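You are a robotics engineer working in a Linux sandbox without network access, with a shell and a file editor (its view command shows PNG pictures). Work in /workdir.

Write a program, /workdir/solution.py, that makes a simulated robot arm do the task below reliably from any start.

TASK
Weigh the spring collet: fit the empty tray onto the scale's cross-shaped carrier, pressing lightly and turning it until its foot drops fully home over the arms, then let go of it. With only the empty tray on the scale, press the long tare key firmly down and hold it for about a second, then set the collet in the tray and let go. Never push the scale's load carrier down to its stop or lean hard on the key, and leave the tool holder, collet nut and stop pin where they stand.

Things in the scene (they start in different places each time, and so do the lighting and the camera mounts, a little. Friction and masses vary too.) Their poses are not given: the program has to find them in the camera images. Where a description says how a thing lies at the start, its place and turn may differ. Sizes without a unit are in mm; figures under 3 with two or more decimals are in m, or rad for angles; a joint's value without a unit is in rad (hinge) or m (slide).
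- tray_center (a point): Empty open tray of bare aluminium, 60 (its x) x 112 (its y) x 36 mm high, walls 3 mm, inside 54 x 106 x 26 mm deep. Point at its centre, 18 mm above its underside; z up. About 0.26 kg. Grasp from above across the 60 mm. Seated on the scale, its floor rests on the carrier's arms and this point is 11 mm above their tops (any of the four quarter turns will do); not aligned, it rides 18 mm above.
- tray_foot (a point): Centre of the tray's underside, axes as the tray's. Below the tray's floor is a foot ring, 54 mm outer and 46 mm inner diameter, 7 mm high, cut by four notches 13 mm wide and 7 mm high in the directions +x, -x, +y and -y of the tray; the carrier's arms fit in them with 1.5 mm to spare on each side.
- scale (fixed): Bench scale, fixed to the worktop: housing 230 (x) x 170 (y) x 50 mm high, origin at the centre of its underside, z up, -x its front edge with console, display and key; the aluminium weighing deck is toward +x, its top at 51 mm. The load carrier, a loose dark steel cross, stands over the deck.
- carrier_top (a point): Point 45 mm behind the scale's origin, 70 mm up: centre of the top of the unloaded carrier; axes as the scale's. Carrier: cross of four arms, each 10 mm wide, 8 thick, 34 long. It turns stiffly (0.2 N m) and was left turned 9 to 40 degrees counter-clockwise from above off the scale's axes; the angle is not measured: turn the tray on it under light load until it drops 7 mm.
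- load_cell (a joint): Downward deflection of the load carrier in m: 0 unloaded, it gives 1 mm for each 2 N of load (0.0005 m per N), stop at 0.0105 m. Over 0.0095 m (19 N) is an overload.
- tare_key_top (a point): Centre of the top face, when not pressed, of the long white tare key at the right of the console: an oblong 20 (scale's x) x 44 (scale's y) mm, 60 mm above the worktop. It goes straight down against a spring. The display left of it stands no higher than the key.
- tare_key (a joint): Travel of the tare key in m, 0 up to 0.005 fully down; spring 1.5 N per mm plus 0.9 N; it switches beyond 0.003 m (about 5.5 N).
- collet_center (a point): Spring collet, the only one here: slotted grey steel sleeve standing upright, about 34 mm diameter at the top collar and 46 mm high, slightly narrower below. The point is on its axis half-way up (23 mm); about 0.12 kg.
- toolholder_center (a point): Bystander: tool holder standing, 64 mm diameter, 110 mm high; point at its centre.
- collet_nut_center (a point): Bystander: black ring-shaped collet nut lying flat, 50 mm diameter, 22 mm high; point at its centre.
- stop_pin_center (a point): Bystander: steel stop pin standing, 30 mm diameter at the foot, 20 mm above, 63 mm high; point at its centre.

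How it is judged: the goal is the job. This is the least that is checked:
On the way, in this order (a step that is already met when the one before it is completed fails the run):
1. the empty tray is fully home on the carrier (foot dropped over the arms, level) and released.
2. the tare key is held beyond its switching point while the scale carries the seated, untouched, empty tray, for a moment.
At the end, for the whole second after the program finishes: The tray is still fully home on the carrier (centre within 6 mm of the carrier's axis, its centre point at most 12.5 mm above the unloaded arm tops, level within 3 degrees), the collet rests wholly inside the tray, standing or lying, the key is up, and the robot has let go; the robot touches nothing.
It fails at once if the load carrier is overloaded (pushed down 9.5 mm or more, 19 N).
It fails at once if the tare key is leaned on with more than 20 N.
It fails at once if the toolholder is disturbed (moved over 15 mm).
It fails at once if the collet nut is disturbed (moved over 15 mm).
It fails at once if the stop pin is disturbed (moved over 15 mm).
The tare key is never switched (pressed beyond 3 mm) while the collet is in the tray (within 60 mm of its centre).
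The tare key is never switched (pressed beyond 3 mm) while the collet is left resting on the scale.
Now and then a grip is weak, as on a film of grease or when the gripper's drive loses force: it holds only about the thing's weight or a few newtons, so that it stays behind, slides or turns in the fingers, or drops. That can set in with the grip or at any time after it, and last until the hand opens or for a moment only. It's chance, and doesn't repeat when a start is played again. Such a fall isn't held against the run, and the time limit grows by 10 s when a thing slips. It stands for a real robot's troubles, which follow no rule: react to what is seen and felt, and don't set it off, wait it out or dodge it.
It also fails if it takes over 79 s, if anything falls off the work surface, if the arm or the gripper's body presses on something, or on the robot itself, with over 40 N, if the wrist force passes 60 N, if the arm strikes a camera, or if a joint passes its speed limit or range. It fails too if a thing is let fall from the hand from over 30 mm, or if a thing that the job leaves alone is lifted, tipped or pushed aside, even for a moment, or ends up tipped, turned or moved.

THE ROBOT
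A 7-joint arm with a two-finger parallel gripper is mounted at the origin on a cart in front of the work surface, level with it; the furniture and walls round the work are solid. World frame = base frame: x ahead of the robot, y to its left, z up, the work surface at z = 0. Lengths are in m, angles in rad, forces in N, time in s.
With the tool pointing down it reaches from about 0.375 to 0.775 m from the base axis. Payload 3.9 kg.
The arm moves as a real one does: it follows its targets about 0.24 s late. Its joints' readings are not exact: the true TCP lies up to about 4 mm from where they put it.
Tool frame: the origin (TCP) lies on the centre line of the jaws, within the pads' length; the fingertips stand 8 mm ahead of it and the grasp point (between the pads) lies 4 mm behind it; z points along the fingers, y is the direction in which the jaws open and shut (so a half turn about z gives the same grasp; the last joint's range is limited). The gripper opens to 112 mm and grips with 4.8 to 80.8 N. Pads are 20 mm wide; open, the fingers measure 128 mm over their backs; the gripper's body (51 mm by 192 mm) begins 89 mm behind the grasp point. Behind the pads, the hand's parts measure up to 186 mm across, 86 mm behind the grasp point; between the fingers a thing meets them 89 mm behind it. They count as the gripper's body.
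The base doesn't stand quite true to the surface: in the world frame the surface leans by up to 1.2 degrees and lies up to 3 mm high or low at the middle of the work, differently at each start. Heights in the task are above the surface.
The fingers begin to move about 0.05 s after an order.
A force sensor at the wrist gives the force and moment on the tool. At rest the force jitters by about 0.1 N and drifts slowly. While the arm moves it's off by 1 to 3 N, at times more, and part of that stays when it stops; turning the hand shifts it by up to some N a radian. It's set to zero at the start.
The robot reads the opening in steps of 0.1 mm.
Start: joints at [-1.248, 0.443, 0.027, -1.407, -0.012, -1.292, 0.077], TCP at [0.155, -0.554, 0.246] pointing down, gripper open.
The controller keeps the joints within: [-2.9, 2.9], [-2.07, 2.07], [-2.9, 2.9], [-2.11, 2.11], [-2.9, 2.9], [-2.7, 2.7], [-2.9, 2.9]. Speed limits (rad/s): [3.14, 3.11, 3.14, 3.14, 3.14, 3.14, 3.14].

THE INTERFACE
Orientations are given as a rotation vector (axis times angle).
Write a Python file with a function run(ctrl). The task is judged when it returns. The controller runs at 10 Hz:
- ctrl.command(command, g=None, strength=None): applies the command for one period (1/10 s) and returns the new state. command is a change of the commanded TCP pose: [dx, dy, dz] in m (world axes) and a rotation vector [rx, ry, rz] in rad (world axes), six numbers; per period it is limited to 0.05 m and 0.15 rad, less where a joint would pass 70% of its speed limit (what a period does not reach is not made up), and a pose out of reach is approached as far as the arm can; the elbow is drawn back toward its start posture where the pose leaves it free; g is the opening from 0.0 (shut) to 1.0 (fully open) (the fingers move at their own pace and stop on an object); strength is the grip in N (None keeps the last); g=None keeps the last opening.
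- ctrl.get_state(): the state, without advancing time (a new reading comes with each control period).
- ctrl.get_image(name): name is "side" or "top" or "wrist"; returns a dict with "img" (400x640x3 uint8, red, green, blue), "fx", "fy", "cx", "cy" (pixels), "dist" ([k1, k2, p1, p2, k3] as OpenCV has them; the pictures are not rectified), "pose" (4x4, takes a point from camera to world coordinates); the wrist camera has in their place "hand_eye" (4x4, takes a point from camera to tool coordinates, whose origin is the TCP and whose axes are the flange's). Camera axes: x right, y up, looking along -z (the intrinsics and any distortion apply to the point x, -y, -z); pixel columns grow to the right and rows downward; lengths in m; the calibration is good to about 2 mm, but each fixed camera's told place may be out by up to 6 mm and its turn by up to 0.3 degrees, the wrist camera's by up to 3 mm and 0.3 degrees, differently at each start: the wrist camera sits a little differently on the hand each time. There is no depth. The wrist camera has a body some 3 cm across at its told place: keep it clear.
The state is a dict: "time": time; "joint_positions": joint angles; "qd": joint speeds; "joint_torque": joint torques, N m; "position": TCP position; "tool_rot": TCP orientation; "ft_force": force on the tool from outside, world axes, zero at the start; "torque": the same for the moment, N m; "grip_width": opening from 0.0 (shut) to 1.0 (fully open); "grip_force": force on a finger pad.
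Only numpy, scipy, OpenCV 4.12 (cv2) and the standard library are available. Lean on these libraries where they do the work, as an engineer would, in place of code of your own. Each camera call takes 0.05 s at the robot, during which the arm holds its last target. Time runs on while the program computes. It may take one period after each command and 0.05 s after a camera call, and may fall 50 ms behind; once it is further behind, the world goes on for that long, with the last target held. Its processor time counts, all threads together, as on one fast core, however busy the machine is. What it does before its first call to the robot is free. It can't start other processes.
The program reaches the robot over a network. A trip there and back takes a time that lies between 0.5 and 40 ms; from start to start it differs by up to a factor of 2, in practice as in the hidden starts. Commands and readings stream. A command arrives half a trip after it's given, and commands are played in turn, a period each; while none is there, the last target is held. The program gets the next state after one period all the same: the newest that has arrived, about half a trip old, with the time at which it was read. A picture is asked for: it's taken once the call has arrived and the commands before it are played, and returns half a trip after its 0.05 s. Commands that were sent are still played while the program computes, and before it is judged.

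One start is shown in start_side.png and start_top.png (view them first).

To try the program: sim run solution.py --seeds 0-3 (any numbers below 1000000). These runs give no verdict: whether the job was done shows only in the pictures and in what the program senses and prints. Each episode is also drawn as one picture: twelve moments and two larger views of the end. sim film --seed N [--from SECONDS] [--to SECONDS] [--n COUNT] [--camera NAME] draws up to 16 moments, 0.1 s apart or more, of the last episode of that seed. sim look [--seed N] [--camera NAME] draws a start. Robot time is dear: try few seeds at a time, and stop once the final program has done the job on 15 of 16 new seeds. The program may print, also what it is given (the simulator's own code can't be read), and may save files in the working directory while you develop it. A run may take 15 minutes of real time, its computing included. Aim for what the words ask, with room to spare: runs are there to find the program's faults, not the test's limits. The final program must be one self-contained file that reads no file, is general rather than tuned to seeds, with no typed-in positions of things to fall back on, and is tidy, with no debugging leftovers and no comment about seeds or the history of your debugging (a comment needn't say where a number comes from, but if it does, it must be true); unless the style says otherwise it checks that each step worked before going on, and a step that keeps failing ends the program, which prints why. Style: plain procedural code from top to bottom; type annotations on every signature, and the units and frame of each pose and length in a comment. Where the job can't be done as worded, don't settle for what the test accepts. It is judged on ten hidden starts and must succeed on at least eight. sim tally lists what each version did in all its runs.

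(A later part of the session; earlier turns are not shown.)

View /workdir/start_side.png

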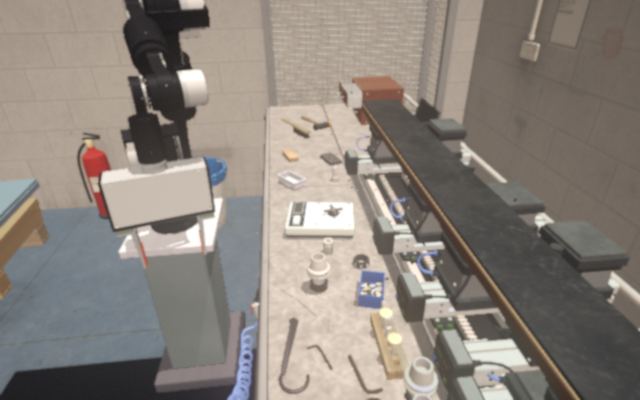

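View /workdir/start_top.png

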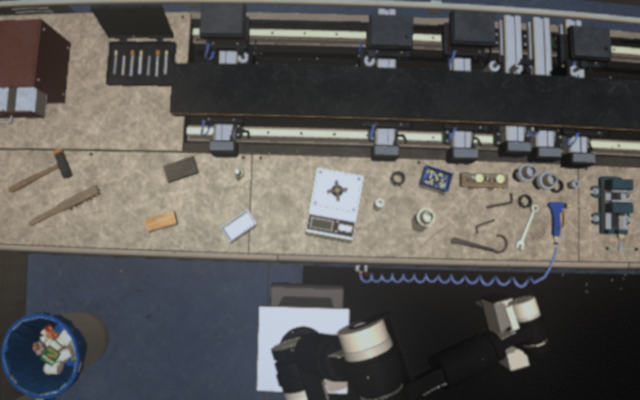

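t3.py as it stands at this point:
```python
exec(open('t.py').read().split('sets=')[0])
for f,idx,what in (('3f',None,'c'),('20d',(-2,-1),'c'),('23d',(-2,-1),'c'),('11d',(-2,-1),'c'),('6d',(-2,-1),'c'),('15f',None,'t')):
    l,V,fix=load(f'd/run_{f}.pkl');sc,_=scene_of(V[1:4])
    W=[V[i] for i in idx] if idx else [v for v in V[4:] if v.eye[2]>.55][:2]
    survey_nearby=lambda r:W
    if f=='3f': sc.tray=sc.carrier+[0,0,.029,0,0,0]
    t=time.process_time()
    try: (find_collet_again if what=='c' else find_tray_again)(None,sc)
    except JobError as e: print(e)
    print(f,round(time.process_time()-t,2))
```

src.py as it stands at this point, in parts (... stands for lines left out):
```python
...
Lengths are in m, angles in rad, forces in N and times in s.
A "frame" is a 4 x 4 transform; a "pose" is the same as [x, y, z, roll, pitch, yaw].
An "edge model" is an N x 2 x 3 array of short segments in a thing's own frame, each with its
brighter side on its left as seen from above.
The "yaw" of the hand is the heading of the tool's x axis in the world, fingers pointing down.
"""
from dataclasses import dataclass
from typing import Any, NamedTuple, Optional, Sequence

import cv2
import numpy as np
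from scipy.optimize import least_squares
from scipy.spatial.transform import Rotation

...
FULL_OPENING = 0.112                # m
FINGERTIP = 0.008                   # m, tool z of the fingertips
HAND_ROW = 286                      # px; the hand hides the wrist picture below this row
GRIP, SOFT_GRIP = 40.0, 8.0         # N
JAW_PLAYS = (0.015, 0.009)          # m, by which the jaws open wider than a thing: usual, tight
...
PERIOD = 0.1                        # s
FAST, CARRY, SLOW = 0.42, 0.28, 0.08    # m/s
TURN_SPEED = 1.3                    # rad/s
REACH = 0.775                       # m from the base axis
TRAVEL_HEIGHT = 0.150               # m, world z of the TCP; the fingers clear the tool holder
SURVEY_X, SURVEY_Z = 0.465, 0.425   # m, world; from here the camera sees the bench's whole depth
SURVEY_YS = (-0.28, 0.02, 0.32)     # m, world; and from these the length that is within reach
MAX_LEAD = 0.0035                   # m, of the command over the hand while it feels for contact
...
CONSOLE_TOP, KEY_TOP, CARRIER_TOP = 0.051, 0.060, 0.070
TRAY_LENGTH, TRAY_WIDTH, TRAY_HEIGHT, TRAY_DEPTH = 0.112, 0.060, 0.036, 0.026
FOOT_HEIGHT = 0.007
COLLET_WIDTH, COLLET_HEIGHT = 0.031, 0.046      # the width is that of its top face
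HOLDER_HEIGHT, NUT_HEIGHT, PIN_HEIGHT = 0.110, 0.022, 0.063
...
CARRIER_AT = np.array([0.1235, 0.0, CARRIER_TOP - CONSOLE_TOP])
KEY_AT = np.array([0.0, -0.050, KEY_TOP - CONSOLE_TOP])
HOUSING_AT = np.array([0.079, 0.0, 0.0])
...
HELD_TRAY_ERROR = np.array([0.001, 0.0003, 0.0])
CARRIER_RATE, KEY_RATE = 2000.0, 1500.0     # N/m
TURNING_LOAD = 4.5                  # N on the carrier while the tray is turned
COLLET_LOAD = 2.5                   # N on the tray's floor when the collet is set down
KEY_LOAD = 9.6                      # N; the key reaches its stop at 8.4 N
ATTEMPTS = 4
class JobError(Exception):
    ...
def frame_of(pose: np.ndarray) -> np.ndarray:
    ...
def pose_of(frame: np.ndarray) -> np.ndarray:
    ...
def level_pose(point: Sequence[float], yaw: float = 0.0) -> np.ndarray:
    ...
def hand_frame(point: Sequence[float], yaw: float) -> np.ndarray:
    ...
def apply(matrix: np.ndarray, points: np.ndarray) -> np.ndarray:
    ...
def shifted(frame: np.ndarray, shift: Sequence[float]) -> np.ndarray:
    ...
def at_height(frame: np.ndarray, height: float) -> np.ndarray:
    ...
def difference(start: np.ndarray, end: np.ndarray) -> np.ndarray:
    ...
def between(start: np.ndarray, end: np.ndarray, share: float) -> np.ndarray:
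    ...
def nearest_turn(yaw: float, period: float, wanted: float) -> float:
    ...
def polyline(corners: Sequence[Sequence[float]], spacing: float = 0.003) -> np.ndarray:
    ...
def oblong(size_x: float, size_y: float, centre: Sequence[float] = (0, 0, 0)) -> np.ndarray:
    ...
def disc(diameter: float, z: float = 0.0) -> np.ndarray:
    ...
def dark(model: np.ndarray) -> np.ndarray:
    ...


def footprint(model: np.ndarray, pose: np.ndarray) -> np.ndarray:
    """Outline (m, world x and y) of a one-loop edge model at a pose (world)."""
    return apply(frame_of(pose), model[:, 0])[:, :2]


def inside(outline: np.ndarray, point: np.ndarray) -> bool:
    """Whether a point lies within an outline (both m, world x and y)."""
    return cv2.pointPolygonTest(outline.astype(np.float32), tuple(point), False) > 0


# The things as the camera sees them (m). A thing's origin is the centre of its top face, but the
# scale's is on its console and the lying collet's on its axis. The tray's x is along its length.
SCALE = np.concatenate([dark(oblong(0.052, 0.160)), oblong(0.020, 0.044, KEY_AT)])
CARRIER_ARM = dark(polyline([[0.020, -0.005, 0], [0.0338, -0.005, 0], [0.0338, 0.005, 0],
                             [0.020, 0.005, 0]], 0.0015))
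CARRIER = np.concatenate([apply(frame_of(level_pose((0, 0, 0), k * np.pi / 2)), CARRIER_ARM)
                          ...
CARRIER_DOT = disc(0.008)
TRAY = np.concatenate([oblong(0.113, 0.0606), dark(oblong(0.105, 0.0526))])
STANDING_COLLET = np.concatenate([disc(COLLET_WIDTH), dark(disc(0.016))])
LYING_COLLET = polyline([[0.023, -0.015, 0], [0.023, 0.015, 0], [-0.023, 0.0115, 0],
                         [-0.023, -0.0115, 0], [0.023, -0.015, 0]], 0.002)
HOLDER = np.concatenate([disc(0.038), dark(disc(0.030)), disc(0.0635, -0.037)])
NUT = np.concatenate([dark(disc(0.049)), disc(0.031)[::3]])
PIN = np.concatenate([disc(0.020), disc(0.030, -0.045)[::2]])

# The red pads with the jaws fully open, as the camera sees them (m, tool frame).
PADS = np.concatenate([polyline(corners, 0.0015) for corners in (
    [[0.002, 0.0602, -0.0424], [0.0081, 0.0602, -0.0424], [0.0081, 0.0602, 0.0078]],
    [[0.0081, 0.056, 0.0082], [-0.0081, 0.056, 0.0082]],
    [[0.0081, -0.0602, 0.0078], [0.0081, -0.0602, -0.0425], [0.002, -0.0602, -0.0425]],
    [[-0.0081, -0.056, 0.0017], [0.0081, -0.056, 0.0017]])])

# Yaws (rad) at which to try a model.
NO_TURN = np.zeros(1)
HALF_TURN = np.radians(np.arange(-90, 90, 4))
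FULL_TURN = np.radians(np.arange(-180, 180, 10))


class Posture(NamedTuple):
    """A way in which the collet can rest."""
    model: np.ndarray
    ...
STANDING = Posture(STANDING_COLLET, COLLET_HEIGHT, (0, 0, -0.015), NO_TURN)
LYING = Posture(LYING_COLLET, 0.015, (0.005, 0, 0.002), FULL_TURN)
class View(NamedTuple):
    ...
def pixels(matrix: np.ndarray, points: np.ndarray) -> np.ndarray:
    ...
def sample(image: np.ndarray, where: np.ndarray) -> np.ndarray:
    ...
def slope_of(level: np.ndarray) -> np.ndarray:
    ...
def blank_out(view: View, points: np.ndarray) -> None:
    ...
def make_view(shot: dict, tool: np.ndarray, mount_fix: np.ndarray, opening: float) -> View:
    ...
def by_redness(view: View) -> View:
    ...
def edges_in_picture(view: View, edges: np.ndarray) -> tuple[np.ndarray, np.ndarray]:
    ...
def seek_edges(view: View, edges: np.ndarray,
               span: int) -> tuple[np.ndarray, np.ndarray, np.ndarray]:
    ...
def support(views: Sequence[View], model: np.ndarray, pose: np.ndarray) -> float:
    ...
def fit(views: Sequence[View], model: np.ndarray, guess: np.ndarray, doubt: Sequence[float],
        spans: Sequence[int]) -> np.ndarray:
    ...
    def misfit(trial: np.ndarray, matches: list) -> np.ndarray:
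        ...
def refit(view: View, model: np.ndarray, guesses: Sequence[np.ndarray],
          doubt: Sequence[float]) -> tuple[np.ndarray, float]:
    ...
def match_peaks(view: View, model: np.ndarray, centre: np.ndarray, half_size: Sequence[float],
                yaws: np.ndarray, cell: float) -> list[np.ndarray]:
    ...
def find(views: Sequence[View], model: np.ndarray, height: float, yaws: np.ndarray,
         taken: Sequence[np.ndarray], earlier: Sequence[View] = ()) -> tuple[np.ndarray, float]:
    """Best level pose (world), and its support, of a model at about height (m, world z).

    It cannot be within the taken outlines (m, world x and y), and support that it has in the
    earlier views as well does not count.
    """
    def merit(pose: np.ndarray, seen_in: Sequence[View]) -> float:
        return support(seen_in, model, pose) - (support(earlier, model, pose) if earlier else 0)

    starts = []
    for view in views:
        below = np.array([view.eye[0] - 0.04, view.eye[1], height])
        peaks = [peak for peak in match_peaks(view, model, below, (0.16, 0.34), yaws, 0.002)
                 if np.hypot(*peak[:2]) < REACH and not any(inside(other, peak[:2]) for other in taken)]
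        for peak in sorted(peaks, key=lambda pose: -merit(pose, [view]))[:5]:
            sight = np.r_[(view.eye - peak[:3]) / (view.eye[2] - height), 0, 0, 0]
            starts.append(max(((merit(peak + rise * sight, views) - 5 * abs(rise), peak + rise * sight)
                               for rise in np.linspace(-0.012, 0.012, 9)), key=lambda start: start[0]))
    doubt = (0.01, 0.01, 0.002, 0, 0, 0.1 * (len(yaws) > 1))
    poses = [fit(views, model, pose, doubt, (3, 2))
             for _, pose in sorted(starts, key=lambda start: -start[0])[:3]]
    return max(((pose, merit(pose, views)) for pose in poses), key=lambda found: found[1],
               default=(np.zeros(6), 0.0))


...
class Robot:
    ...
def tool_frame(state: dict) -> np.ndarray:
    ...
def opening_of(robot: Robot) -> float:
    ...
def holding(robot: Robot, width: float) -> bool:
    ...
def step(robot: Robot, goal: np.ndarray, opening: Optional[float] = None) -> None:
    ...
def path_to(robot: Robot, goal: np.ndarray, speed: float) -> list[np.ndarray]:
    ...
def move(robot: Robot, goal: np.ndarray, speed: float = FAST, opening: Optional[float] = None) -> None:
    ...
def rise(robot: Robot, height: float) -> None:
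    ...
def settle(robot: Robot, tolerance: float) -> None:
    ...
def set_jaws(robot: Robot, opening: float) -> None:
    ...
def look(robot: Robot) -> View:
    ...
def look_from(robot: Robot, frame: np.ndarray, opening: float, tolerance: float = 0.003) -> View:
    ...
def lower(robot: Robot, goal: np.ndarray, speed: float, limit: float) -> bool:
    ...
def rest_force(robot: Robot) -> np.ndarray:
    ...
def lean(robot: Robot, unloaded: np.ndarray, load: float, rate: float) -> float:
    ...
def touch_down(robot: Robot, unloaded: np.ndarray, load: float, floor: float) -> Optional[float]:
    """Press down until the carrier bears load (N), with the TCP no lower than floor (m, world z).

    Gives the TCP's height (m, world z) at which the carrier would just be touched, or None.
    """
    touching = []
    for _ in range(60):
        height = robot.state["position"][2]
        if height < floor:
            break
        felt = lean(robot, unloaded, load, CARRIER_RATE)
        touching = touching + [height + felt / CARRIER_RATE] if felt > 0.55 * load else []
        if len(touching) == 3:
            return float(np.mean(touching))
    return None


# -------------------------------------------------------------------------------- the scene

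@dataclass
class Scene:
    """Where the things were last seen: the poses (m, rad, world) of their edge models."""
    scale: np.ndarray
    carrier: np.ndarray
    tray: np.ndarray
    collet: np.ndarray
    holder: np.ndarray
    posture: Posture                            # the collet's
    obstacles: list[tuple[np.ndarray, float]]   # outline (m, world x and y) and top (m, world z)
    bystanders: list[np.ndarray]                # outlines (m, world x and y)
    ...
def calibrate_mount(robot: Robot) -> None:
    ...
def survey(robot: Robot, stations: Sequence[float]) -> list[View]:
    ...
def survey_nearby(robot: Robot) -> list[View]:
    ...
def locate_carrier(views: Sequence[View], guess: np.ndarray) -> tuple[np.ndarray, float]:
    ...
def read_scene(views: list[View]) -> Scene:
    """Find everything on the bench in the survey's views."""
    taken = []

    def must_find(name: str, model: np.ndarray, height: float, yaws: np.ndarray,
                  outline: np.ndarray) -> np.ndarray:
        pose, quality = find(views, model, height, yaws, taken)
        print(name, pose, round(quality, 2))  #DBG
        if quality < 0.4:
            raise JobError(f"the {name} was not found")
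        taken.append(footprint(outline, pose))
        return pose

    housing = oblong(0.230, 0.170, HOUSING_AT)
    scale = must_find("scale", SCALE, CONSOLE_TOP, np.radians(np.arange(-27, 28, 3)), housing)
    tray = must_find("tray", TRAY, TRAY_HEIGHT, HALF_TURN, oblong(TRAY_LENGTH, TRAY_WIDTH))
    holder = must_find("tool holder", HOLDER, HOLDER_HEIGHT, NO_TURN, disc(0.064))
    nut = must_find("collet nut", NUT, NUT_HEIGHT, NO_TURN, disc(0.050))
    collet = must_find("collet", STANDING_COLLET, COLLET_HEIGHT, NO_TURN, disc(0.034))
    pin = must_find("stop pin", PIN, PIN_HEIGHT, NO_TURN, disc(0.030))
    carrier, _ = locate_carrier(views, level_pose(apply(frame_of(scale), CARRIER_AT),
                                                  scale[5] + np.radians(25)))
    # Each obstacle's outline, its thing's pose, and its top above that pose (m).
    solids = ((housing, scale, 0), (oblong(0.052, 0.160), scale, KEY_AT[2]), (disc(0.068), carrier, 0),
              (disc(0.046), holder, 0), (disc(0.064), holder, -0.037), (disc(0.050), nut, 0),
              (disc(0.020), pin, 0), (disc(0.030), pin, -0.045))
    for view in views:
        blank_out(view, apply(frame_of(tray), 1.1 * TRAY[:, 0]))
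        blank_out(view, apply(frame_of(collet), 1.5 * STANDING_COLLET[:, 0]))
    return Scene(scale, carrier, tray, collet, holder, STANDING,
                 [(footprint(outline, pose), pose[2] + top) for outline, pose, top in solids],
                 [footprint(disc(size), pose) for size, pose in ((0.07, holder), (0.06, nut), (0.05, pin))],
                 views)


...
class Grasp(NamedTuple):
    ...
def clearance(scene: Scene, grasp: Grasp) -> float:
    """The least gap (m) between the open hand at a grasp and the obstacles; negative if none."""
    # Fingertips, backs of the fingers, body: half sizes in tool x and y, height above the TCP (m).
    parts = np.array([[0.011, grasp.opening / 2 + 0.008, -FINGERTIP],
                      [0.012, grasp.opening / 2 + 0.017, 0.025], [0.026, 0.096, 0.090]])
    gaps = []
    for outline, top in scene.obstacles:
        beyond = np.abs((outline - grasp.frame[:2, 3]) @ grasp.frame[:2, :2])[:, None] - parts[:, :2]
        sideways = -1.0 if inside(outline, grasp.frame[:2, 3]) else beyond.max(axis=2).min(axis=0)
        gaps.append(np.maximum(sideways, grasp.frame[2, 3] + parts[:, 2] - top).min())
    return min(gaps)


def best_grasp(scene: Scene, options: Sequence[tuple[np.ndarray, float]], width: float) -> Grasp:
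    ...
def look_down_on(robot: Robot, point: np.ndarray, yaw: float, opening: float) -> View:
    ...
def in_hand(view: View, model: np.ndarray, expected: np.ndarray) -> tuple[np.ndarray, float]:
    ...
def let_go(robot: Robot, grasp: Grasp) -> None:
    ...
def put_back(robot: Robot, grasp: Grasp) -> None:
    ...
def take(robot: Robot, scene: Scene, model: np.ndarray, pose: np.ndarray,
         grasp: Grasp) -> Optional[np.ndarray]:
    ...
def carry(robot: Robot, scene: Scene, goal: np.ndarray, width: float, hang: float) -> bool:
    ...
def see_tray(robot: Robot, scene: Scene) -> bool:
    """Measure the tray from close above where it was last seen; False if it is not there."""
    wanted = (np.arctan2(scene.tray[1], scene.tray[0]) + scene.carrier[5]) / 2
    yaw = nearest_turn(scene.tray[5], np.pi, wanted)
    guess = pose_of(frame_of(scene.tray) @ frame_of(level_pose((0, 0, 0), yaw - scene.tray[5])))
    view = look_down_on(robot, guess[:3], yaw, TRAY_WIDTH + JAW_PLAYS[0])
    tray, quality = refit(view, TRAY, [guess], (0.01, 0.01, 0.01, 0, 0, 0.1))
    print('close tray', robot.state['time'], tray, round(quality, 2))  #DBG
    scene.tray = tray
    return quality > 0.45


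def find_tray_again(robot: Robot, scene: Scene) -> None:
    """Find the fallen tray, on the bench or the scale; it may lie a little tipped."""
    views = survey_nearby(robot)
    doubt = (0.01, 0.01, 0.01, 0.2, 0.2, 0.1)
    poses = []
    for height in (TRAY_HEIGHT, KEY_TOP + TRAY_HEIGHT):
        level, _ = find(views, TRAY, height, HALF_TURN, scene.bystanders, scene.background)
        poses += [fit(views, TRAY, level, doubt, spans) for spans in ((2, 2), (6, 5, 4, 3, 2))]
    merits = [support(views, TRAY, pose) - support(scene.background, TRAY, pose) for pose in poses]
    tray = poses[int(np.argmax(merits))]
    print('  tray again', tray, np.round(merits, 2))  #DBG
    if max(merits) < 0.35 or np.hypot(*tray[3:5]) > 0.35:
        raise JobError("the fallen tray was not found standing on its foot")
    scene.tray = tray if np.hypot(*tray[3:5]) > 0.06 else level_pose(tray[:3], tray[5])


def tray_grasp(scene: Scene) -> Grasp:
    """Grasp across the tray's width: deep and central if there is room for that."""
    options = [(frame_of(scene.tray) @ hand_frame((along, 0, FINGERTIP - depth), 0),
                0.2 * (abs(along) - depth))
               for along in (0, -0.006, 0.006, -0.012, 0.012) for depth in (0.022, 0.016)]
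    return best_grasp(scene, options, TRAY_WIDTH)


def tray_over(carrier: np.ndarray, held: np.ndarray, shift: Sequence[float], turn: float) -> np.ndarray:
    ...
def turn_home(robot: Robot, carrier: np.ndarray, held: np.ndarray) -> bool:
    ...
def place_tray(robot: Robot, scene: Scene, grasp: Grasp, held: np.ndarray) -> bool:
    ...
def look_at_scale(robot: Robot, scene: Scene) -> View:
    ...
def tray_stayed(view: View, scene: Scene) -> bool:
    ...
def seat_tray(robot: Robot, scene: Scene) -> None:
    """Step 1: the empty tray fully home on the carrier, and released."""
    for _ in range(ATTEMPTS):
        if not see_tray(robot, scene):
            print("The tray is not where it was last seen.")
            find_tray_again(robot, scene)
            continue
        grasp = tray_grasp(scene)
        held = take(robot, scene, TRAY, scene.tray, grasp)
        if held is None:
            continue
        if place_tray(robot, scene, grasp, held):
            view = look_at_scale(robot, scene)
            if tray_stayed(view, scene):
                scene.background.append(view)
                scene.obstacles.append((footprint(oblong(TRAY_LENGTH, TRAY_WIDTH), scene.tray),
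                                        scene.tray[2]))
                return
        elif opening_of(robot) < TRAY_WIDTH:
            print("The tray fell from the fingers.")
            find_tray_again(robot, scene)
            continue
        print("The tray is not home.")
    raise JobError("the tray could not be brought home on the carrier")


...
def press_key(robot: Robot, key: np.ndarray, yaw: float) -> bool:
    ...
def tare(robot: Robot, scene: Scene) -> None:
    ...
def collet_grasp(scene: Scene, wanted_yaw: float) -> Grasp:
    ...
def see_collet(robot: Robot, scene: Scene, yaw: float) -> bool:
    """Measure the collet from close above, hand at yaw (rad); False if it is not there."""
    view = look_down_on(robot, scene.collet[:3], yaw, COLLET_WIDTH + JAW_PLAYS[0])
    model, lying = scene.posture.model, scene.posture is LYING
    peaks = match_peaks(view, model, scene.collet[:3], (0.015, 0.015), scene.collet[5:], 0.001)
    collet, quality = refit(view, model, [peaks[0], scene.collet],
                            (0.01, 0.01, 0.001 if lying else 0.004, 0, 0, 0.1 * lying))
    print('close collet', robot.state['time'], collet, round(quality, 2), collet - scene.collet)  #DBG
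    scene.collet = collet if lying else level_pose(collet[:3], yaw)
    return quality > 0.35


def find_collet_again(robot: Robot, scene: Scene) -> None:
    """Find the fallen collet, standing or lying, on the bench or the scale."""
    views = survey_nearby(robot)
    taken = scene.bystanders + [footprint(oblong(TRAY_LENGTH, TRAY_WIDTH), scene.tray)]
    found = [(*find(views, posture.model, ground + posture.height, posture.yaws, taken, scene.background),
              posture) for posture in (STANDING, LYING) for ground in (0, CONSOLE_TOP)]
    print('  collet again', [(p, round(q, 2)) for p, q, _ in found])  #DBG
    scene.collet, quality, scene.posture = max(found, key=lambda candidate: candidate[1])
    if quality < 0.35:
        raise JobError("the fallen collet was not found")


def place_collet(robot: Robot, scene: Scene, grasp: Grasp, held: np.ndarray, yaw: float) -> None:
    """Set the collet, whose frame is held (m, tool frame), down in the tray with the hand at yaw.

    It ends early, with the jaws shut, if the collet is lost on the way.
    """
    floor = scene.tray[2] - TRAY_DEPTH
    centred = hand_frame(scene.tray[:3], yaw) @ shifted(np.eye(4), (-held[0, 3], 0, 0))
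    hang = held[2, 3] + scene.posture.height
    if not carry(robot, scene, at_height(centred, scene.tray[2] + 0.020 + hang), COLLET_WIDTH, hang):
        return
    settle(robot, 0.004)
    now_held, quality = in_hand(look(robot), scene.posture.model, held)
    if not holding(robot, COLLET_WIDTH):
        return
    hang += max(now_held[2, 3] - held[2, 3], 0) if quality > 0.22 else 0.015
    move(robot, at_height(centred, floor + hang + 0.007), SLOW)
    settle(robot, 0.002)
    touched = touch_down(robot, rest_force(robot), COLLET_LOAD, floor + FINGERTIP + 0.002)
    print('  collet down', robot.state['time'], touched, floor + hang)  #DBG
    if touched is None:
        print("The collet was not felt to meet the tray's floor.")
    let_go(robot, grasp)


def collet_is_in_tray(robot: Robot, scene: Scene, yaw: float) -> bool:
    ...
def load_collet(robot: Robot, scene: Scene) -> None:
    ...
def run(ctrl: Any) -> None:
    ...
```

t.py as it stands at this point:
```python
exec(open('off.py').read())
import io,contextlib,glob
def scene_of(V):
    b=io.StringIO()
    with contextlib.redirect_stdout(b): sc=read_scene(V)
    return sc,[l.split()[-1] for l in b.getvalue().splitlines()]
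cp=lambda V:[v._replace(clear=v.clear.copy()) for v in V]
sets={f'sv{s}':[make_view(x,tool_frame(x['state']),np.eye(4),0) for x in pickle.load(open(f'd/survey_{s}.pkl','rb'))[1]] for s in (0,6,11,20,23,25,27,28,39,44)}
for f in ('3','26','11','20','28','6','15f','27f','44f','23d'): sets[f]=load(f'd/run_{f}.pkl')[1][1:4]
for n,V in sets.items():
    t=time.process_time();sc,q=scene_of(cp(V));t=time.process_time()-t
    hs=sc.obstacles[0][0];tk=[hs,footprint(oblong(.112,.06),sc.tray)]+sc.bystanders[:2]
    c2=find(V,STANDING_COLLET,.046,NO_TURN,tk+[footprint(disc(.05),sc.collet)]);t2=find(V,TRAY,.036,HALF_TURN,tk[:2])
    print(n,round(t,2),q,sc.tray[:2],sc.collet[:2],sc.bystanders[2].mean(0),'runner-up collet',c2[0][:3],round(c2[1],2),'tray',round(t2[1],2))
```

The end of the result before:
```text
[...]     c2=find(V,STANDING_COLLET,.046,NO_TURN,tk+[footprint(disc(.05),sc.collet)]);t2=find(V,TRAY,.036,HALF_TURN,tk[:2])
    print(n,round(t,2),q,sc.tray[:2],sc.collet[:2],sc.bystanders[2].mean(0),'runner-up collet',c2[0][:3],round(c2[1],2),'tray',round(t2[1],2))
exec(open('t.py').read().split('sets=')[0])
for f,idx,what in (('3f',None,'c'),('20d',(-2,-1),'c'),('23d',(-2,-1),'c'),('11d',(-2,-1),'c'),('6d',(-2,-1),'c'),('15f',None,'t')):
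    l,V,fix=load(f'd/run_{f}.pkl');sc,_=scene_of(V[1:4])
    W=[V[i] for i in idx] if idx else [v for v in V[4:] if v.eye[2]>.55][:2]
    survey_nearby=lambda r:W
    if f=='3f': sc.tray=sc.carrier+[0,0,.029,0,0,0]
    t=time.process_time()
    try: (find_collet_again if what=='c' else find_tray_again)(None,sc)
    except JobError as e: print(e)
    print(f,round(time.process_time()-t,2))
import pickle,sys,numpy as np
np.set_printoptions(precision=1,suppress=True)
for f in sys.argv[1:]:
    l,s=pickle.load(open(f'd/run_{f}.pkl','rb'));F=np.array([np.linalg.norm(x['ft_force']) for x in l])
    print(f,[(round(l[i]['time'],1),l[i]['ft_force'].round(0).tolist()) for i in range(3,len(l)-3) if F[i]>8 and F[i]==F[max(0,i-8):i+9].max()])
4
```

```bash
cd /workdir && cat -n src.py | sed -n 995,1100p; cat fault.py; sim tally
```

View /workdir/start_side.png

```text
   995	    if not carry(robot, scene, at_height(centred, scene.tray[2] + 0.020 + hang), COLLET_WIDTH, hang):
   996	        return
   997	    settle(robot, 0.004)
   998	    now_held, quality = in_hand(look(robot), scene.posture.model, held)
   999	    if not holding(robot, COLLET_WIDTH):
  1000	        return
  1001	    hang += max(now_held[2, 3] - held[2, 3], 0) if quality > 0.22 else 0.015
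  1002	    move(robot, at_height(centred, floor + hang + 0.007), SLOW)
  1003	    settle(robot, 0.002)
  1004	    touched = touch_down(robot, rest_force(robot), COLLET_LOAD, floor + FINGERTIP + 0.002)
  1005	    print('  collet down', robot.state['time'], touched, floor + hang)  #DBG
  1006	    if touched is None:
  1007	        print("The collet was not felt to meet the tray's floor.")
  1008	    let_go(robot, grasp)
  1009	
  1010	
  1011	def collet_is_in_tray(robot: Robot, scene: Scene, yaw: float) -> bool:
  1012	    """Look into the tray, hand at yaw (rad): does the collet stand or lie wholly within it?"""
  1013	    rise(robot, TRAVEL_HEIGHT)
  1014	    view = look_from(robot, hand_frame(scene.tray[:3] + [0, 0, 0.11], yaw), FULL_OPENING)
  1015	    for posture, needed in ((STANDING, 0.45), (LYING, 0.5)):
  1016	        centre = scene.tray[:3] + [0, 0, posture.height - TRAY_DEPTH]
  1017	        peaks = match_peaks(view, posture.model, centre, (0.04, 0.04), posture.yaws, 0.001)
  1018	        for guess in [level_pose(centre, yaw)] + peaks[:3]:
  1019	            pose, quality = refit(view, posture.model, [guess],
  1020	                                  (0.01, 0.01, 0.002, 0, 0, 0.1 * (posture is LYING)))
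  1021	            outline = apply(np.linalg.inv(frame_of(scene.tray)) @ frame_of(pose), posture.model[:, 0])
  1022	            print('  in tray?', posture is LYING, outline.mean(axis=0), round(quality, 2))  #DBG
  1023	            if quality > needed and np.all(np.abs(outline[:, :2]) < (TRAY_LENGTH / 2, TRAY_WIDTH / 2)):
  1024	                return True
  1025	    return False
  1026	
  1027	
  1028	def load_collet(robot: Robot, scene: Scene) -> None:
  1029	    """Step 3: the collet in the tray, and released."""
  1030	    yaw = nearest_turn(scene.tray[5] + np.pi / 2, np.pi, 0)     # jaws along the tray's length
  1031	    for _ in range(ATTEMPTS):
  1032	        if not see_collet(robot, scene, pose_of(collet_grasp(scene, yaw / 2).frame)[5]):
  1033	            print("The collet is not where it was last seen.")
  1034	            find_collet_again(robot, scene)
  1035	            continue
  1036	        grasp = collet_grasp(scene, pose_of(robot.goal)[5])
  1037	        held = take(robot, scene, scene.posture.model, scene.collet, grasp)
  1038	        if held is None:
  1039	            continue
  1040	        place_collet(robot, scene, grasp, held, yaw)
  1041	        near_tray = np.linalg.norm(robot.goal[:2, 3] - scene.tray[:2]) < 0.12
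  1042	        if near_tray and collet_is_in_tray(robot, scene, yaw):
  1043	            return
  1044	        print("The collet is not in the tray.")
  1045	        find_collet_again(robot, scene)
  1046	    raise JobError("the collet could not be set in the tray")
  1047	
  1048	
  1049	# ---------------------------------------------------------------------------------- the job
  1050	
  1051	def run(ctrl: Any) -> None:
  1052	    """Do the job; if a step keeps failing, say why and stop."""
  1053	    cv2.setNumThreads(1)
  1054	    state = ctrl.get_state()
  1055	    robot = Robot(ctrl, state, tool_frame(state), tool_frame(state), np.zeros(3), np.eye(4))
  1056	    try:
  1057	        calibrate_mount(robot)
  1058	        scene = read_scene(survey(robot, SURVEY_YS))
  1059	        seat_tray(robot, scene)
  1060	        tare(robot, scene)
  1061	        load_collet(robot, scene)
  1062	        print("Done: the collet is in the tray on the tared scale.")
  1063	    except JobError as error:
  1064	        print(f"Stopped: {error}.")


def FAULT(s,g,strength):
    # opens the jaws a little for 0.4 s, DELAY s after the first firm grip on the chosen thing
    WIDTH,DELAY=@W@,@D@
    st=s.log[-1] if s.log else None
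    if st is None: return g,strength
    if not hasattr(s,'t0') and st['grip_force']>30 and abs(st['grip_width']*112-WIDTH)<4: s.t0=st['time']+DELAY
    if hasattr(s,'t0') and s.t0<=st['time']<s.t0+0.35:
        if not hasattr(s,'said'): s.said=1;print('FAULT at',st['time'],st['position'])
        return (WIDTH+3)/112,strength
    return s.g,strength
versions 1-8: 17 runs
version 9, dev_3.py: 1 runs, on seeds 3; peak wrist force 9 N, highest fall 0 mm, largest shift of a thing to be left alone 0 mm
version 10, dev_20.py: 1 runs, on seeds 20; peak wrist force 23 N, highest fall 0 mm, largest shift of a thing to be left alone 0 mm
version 11, dev_11.py: 1 runs, on seeds 11; peak wrist force 23 N, highest fall 0 mm, largest shift of a thing to be left alone 0 mm
version 12, dev_26.py: 1 runs, on seeds 26; peak wrist force 16 N, highest fall 0 mm, largest shift of a thing to be left alone 0 mm
version 13, dev_27.py: 1 runs, on seeds 27; peak wrist force 67 N, highest fall 20 mm, largest shift of a thing to be left alone 0 mm
version 14, dev_3.py: 1 runs, on seeds 3; peak wrist force 15 N, highest fall 94 mm, largest shift of a thing to be left alone 281 mm
version 15, dev_44.py: 1 runs, on seeds 44; peak wrist force 17 N, highest fall 48 mm, largest shift of a thing to be left alone 0 mm
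version 16, dev_15.py: 1 runs, on seeds 15; peak wrist force 14 N, highest fall 55 mm, largest shift of a thing to be left alone 0 mm
version 17, dev_20.py: 1 runs, on seeds 20; peak wrist force 6 N, highest fall 94 mm, largest shift of a thing to be left alone 0 mm
version 18, dev_23.py: 1 runs, on seeds 23; peak wrist force 11 N, highest fall 77 mm, largest shift of a thing to be left alone 0 mm
version 19, dev_11.py: 1 runs, on seeds 11; peak wrist force 4 N, highest fall 0 mm, largest shift of a thing to be left alone 0 mm
version 20, dev_6.py: 1 runs, on seeds 6; peak wrist force 4 N, highest fall 0 mm, largest shift of a thing to be left alone 0 mm
The program as it stands hasn't run.
```

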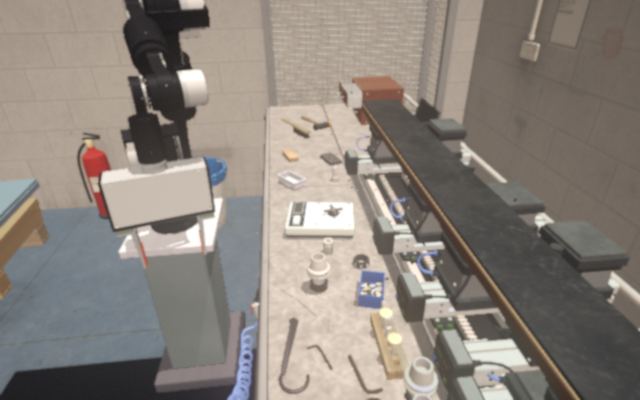

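```bash
cd /workdir && cp src.py src_bak.py && python3 - <<'E'
s=open('src.py').read()
def rep(a,b):
    global s
    assert s.count(a)==1,(s.count(a),a)
    s=s.replace(a,b)
rep("from typing import Any, NamedTuple,","from typing import Any, Callable, NamedTuple,")
rep('''         taken: Sequence[np.ndarray], earlier: Sequence[View] = ()) -> tuple[np.ndarray, float]:
    """Best level pose (world), and its support, of a model at about height (m, world z).

    It cannot be within the taken outlines (m, world x and y), and support that it has in the
    earlier views as well does not count.
    """''','''         possible: Callable[[np.ndarray], bool],
         earlier: Sequence[View] = ()) -> tuple[np.ndarray, float]:
    """Best level pose (world), and its support, of a model at about height (m, world z).

    possible tells whether it can be at a place (m, world x and y). Support that it has in the
    earlier views as well does not count.
    """''')
rep('''(0.16, 0.34), yaws, 0.002)
                 if np.hypot(*peak[:2]) < REACH and not any(inside(other, peak[:2]) for other in taken)]''','''(0.16, 0.36), yaws, 0.002)
                 if np.hypot(*peak[:2]) < REACH and possible(peak[:2])]''')
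rep('''def inside(outline: np.ndarray, point: np.ndarray) -> bool:
    """Whether a point lies within an outline (both m, world x and y)."""
    return cv2.pointPolygonTest(outline.astype(np.float32), tuple(point), False) > 0
''','''def inside(outlines: Sequence[np.ndarray], point: np.ndarray) -> bool:
    """Whether a point lies within any of the outlines (all m, world x and y)."""
    return any(cv2.pointPolygonTest(outline.astype(np.float32), tuple(point), False) > 0
               for outline in outlines)
''')
rep("-1.0 if inside(outline, grasp","-1.0 if inside([outline], grasp")
rep("find(views, model, height, yaws, taken)","find(views, model, height, yaws, lambda place: not inside(taken, place))")
rep('''PIN = np.concatenate([disc(0.020), disc(0.030, -0.045)[::2]])
''','''PIN = np.concatenate([disc(0.020), disc(0.030, -0.045)[::2]])
HOUSING_OUTLINE = oblong(0.230, 0.170, HOUSING_AT)
TRAY_OUTLINE = oblong(TRAY_LENGTH, TRAY_WIDTH)
''')
rep('''    housing = oblong(0.230, 0.170, HOUSING_AT)
    scale = must_find("scale", SCALE, CONSOLE_TOP, np.radians(np.arange(-27, 28, 3)), housing)
    tray = must_find("tray", TRAY, TRAY_HEIGHT, HALF_TURN, oblong(TRAY_LENGTH, TRAY_WIDTH))''','''    scale = must_find("scale", SCALE, CONSOLE_TOP, SMALL_TURN, HOUSING_OUTLINE)
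    tray = must_find("tray", TRAY, TRAY_HEIGHT, HALF_TURN, TRAY_OUTLINE)''')
rep('''HALF_TURN = np''','''SMALL_TURN = np.radians(np.arange(-27, 28, 3))
HALF_TURN = np''')
rep('''    taken = []

    def must_find''','''    taken, feet = [], []

    def must_find''')
rep('''        taken.append(footprint(outline, pose))
''','''        taken.append(footprint(outline, pose))
        feet.append(pose[:3] - [0, 0, height])
''')
rep('''    solids = ((housing, scale, 0), (oblong(0.052, 0.160), scale, KEY_AT[2]), (disc(0.068), carrier, 0),
              (disc(0.046), holder, 0), (disc(0.064), holder, -0.037), (disc(0.050), nut, 0),
              (disc(0.020), pin, 0), (disc(0.030), pin, -0.045))
''','''    solids = ((HOUSING_OUTLINE, scale, 0), (oblong(0.052, 0.160), scale, KEY_AT[2]),
              (disc(0.068), carrier, 0), (disc(0.046), holder, 0), (disc(0.064), holder, -0.037),
              (disc(0.050), nut, 0), (disc(0.020), pin, 0), (disc(0.030), pin, -0.045))
    obstacles = [(footprint(outline, pose), pose[2] + top) for outline, pose, top in solids]
    bystanders = [footprint(disc(0.070), pose) for pose in (holder, nut, pin)]
    bench = np.linalg.lstsq([[x, y, 1] for x, y, _ in feet], [z for _, _, z in feet], rcond=None)[0]
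''')
rep('''    return Scene(scale, carrier, tray, collet, holder, STANDING,
                 [(footprint(outline, pose), pose[2] + top) for outline, pose, top in solids],
                 [footprint(disc(size), pose) for size, pose in ((0.07, holder), (0.06, nut), (0.05, pin))],
                 views)
''','''    return Scene(scale, carrier, tray, collet, holder, STANDING, bench, obstacles, bystanders, views)


def on_scale(scene: Scene, place: np.ndarray) -> bool:
    """Whether a place (m, world x and y) is over the scale's housing."""
    return inside([footprint(HOUSING_OUTLINE, scene.scale)], place)


def ground_at(scene: Scene, place: np.ndarray) -> float:
    """Height (m, world z) of the bench, or of the scale's deck, at a place (m, world x and y)."""
    return scene.bench @ [*place, 1] + CONSOLE_TOP * on_scale(scene, place)


def find_fallen(views: Sequence[View], scene: Scene, model: np.ndarray, height: float, yaws: np.ndarray,
                taken: Sequence[np.ndarray]) -> list[tuple[np.ndarray, float]]:
    """Where a model has newly come to be: its best pose (world) and support on bench and on scale.

    Its origin is height (m) above what it rests on, and outside the taken outlines (m, world).
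    """
    level = scene.bench @ [*np.mean([view.eye[:2] for view in views], axis=0), 1] + height
    return [find(views, model, level + CONSOLE_TOP * raised, yaws,
                 lambda place: on_scale(scene, place) == raised and not inside(taken, place),
                 scene.background) for raised in (False, True)]
''')
rep('''    posture: Posture                            # the collet's
''','''    posture: Posture                            # the collet's
    bench: np.ndarray                           # its height (m, world z) is bench @ [x, y, 1]
''')
rep('''    scene.tray = tray
    return quality > 0.45
''','''    if quality < 0.45:
        return False
    scene.tray = tray
    return True
''')
a=s.index('    doubt = (0.01, 0.01, 0.01, 0.2, 0.2, 0.1)');b=s.index('def tray_grasp')
s=s[:a]+'''    found = find_fallen(views, scene, TRAY, TRAY_HEIGHT, HALF_TURN, scene.bystanders)
    for level, _ in found[:]:
        tipped = fit(views, TRAY, level, (0.01, 0.01, 0.01, 0.2, 0.2, 0.1), (6, 5, 4, 3, 2))
        found.append((tipped, support(views, TRAY, tipped) - support(scene.background, TRAY, tipped) - 0.1))
    print('  tray again', [(p, round(q, 2)) for p, q in found])  #DBG
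    scene.tray, quality = max(found, key=lambda candidate: candidate[1])
    if quality < 0.35 or np.hypot(*scene.tray[3:5]) > 0.35:
        raise JobError("the fallen tray was not found standing on its foot")


'''+s[b:]
rep('''                scene.obstacles.append((footprint(oblong(TRAY_LENGTH, TRAY_WIDTH), scene.tray),
                                        scene.tray[2]))''','''                scene.obstacles.append((footprint(TRAY_OUTLINE, scene.tray), scene.tray[2]))''')
rep('''    scene.collet = collet if lying else level_pose(collet[:3], yaw)
    return quality > 0.35
''','''    if quality < 0.35:
        return False
    scene.collet = collet if lying else level_pose(collet[:3], yaw)
    return True
''')
a=s.index('    taken = scene.bystanders + [footprint(oblong');b=s.index('def place_collet')
s=s[:a]+'''    taken = scene.bystanders + [footprint(TRAY_OUTLINE, scene.tray)]
    found = [(*candidate, posture) for posture in (STANDING, LYING)
             for candidate in find_fallen(views, scene, posture.model, posture.height, posture.yaws, taken)]
    print('  collet again', [(p, round(q, 2)) for p, q, _ in found])  #DBG
    scene.collet, quality, scene.posture = max(found, key=lambda candidate: candidate[1])
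    if quality < 0.35:
        raise JobError("the fallen collet was not found")
    scene.collet[2] = ground_at(scene, scene.collet[:2]) + scene.posture.height


'''+s[b:]
open('src.py','w').write(s)
t=open('t.py').read()
t=t.replace("NO_TURN,tk+[footprint(disc(.05),sc.collet)])","NO_TURN,lambda p:not inside(tk+[footprint(disc(.05),sc.collet)],p))").replace("HALF_TURN,tk[:2])","HALF_TURN,lambda p:not inside(tk[:2],p))").replace("round(t2[1],2))","round(t2[1],2),sc.bench)")
open('t.py','w').write(t)
E
python3 t.py; python3 t3.py
```

```text
sv0 1.6 ['0.96', '0.8', '0.82', '0.72', '0.84', '0.73'] [0.5368 0.3335] [ 0.4794 -0.2012] [0.6003 0.2683] runner-up collet [0.5993 0.2679 0.0338] 0.56 tray 0.43 [0.0032 0.0271 0.001 ]
sv6 1.58 ['0.96', '0.68', '0.85', '0.78', '0.85', '0.66'] [ 0.3826 -0.3788] [0.4552 0.3416] [0.5801 0.2687] runner-up collet [ 0.622  -0.4574  0.0458] 0.5 tray 0.44 [-0.0018  0.0165  0.0049]
sv11 1.6 ['0.96', '0.88', '0.86', '0.69', '0.93', '0.77'] [ 0.4082 -0.4309] [0.4134 0.3786] [0.6127 0.3191] runner-up collet [ 0.6197 -0.439   0.0458] 0.43 tray 0.45 [-0.001  -0.0056 -0.0035]
sv20 1.63 ['0.96', '0.69', '0.81', '0.7', '0.87', '0.73'] [ 0.4204 -0.3676] [0.472  0.3369] [0.6113 0.2829] runner-up collet [ 0.6217 -0.4592  0.0459] 0.48 tray 0.44 [ 0.0124 -0.0009 -0.0058]
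sv23 1.6 ['0.96', '0.84', '0.81', '0.72', '0.93', '0.77'] [0.4787 0.2316] [ 0.3661 -0.3077] [0.6295 0.2551] runner-up collet [ 0.6199 -0.4618  0.0461] 0.48 tray 0.37 [ 0.0302 -0.0052 -0.0119]
sv25 1.6 ['0.97', '0.84', '0.85', '0.62', '0.93', '0.79'] [ 0.4885 -0.2538] [0.4455 0.2607] [0.5852 0.2663] runner-up collet [ 0.6213 -0.4544  0.046 ] 0.47 tray 0.43 [-0.0045  0.0081  0.0022]
sv27 1.58 ['0.96', '0.78', '0.83', '0.63', '0.84', '0.68'] [ 0.4501 -0.2351] [0.5614 0.2101] [0.606  0.2507] runner-up collet [0.6055 0.2504 0.0325] 0.58 tray 0.44 [ 0.0295  0.0175 -0.0136]
sv28 1.57 ['0.96', '0.8', '0.84', '0.7', '0.8', '0.72'] [0.5596 0.3849] [ 0.4023 -0.2455] [0.6161 0.2967] runner-up collet [ 0.6251 -0.4582  0.0459] 0.48 tray 0.46 [ 0.0151  0.0092 -0.0068]
sv39 1.59 ['0.96', '0.77', '0.79', '0.75', '0.87', '0.68'] [ 0.4032 -0.2251] [0.4911 0.4011] [0.5805 0.249 ] runner-up collet [0.5804 0.2485 0.0329] 0.61 tray 0.45 [ 0.0133  0.0273 -0.0062]
sv44 1.59 ['0.96', '0.87', '0.83', '0.68', '0.92', '0.78'] [0.5444 0.2826] [ 0.5131 -0.2988] [0.6194 0.2392] runner-up collet [ 0.6201 -0.4384  0.0459] 0.46 tray 0.4 [ 0.0023 -0.0052 -0.0019]
3 1.61 ['0.95', '0.71', '0.77', '0.78', '0.69', '0.7'] [0.5537 0.2483] [ 0.4874 -0.2374] [0.6053 0.314 ] runner-up collet [ 0.3346 -0.4959  0.0461] 0.57 tray 0.35 [ 0.027   0.0225 -0.0172]
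26 1.63 ['0.96', '0.7', '0.82', '0.76', '0.83', '0.78'] [ 0.5216 -0.2684] [0.414  0.2783] [0.6207 0.2665] runner-up collet [ 0.6192 -0.4378  0.0458] 0.45 tray 0.36 [ 0.0011  0.0139 -0.0033]
11 1.6 ['0.96', '0.9', '0.8', '0.71', '0.94', '0.77'] [ 0.4078 -0.4329] [0.4157 0.3797] [0.6148 0.3195] runner-up collet [ 0.3311 -0.5032  0.0461] 0.6 tray 0.45 [ 0.0205  0.0027 -0.0145]
20 1.63 ['0.96', '0.79', '0.8', '0.76', '0.87', '0.73'] [ 0.4184 -0.3665] [0.4721 0.3372] [0.6113 0.2832] runner-up collet [ 0.6201 -0.4609  0.0459] 0.5 tray 0.44 [ 0.0035  0.0021 -0.0026]
28 1.66 ['0.96', '0.79', '0.83', '0.75', '0.85', '0.65'] [0.5578 0.3838] [ 0.4012 -0.2467] [0.6141 0.2953] runner-up collet [ 0.6229 -0.4607  0.0459] 0.48 tray 0.47 [ 0.0174  0.0138 -0.0065]
6 1.66 ['0.96', '0.7', '0.81', '0.77', '0.86', '0.69'] [ 0.3819 -0.378 ] [0.4559 0.3429] [0.5808 0.2696] runner-up collet [ 0.6205 -0.4373  0.0459] 0.46 tray 0.45 [-0.0086  0.0188  0.0051]
15f 1.64 ['0.96', '0.71', '0.8', '0.75', '0.85', '0.64'] [0.3701 0.3036] [ 0.5742 -0.2828] [0.613  0.2632] runner-up collet [ 0.3316 -0.4955  0.046 ] 0.6 tray 0.43 [ 0.0006  0.0298 -0.0039]
27f 1.62 ['0.96', '0.75', '0.81', '0.71', '0.82', '0.67'] [ 0.4495 -0.2333] [0.5612 0.2123] [0.6061 0.2531] runner-up collet [ 0.3339 -0.4984  0.0461] 0.6 tray 0.46 [ 0.0223  0.0216 -0.0094]
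44f 1.64 ['0.96', '0.86', '0.81', '0.71', '0.92', '0.79'] [0.5446 0.2809] [ 0.5136 -0.3012] [0.6196 0.237 ] runner-up collet [ 0.6188 -0.4415  0.0458] 0.48 tray 0.54 [ 0.0133 -0.0027 -0.0097]
23d 1.62 ['0.94', '0.84', '0.82', '0.71', '0.9', '0.79'] [0.4794 0.2322] [ 0.3689 -0.3053] [0.6304 0.2555] runner-up collet [ 0.6211 -0.4619  0.046 ] 0.46 tray 0.47 [ 0.0073  0.0007 -0.0029]
  collet again [(array([ 0.6202, -0.4331,  0.0364,  0.    ,  0.    ,  0.    ]), np.float64(0.45)), (array([0.6394, 0.0935, 0.0926, 0.    , 0.    , 0.    ]), np.float64(0.19)), (array([ 0.5284, -0.2057,  0.0164,  0.    ,  0.    , -0.4371]), np.float64(0.74)), (array([ 0.451 ,  0.0374,  0.0618,  0.    ,  0.    , -2.9488]), np.float64(0.22))]
3f 0.91
  collet again [(array([0.5641, 0.1374, 0.0548, 0.    , 0.    , 0.    ]), np.float64(0.25)), (array([ 0.6166, -0.116 ,  0.0966,  0.    ,  0.    ,  0.    ]), np.float64(0.22)), (array([ 0.5624,  0.1389,  0.0151,  0.    ,  0.    , -0.8345]), np.float64(0.52)), (array([ 0.4997,  0.0082,  0.0684,  0.    ,  0.    , -3.0817]), np.float64(0.23))]
20d 0.92
  collet again [(array([ 0.5354, -0.1308,  0.0461,  0.    ,  0.    ,  0.    ]), np.float64(0.17)), (array([ 0.4618, -0.0077,  0.0981,  0.    ,  0.    ,  0.    ]), np.float64(0.18)), (array([ 0.5334, -0.1447,  0.0176,  0.    ,  0.    ,  0.4702]), np.float64(0.78)), (array([ 0.445 , -0.0597,  0.0719,  0.    ,  0.    , -1.7687]), np.float64(0.29))]
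23d 0.9
  collet again [(array([0.4156, 0.3814, 0.0405, 0.    , 0.    , 0.    ]), np.float64(0.94)), (array([0.4275, 0.0072, 0.0938, 0.    , 0.    , 0.    ]), np.float64(0.18)), (array([ 0.4201,  0.3889,  0.0248,  0.    ,  0.    , -3.0692]), np.float64(0.34)), (array([ 0.4137, -0.1089,  0.0664,  0.    ,  0.    , -1.8459]), np.float64(0.21))]
11d 0.91
  collet again [(array([0.4549, 0.3507, 0.0448, 0.    , 0.    , 0.    ]), np.float64(0.88)), (array([ 0.6099, -0.0847,  0.0954,  0.    ,  0.    ,  0.    ]), np.float64(0.11)), (array([ 0.395 , -0.0764,  0.0135,  0.    ,  0.    ,  1.5714]), np.float64(0.26)), (array([ 0.4088, -0.0711,  0.0762,  0.    ,  0.    ,  1.6145]), np.float64(0.13))]
6d 0.88
  tray again [(array([ 0.3798,  0.2209,  0.0364,  0.    ,  0.    , -0.2496]), np.float64(0.69)), (array([ 0.4329, -0.0296,  0.0867,  0.    ,  0.    ,  1.3821]), np.float64(0.27)), (array([ 0.3803,  0.2208,  0.0351,  0.0515,  0.0638, -0.2416]), np.float64(0.59)), (array([ 0.4315, -0.029 ,  0.081 , -0.022 , -0.1118,  1.3665]), np.float64(0.14))]
15f 1.34
```

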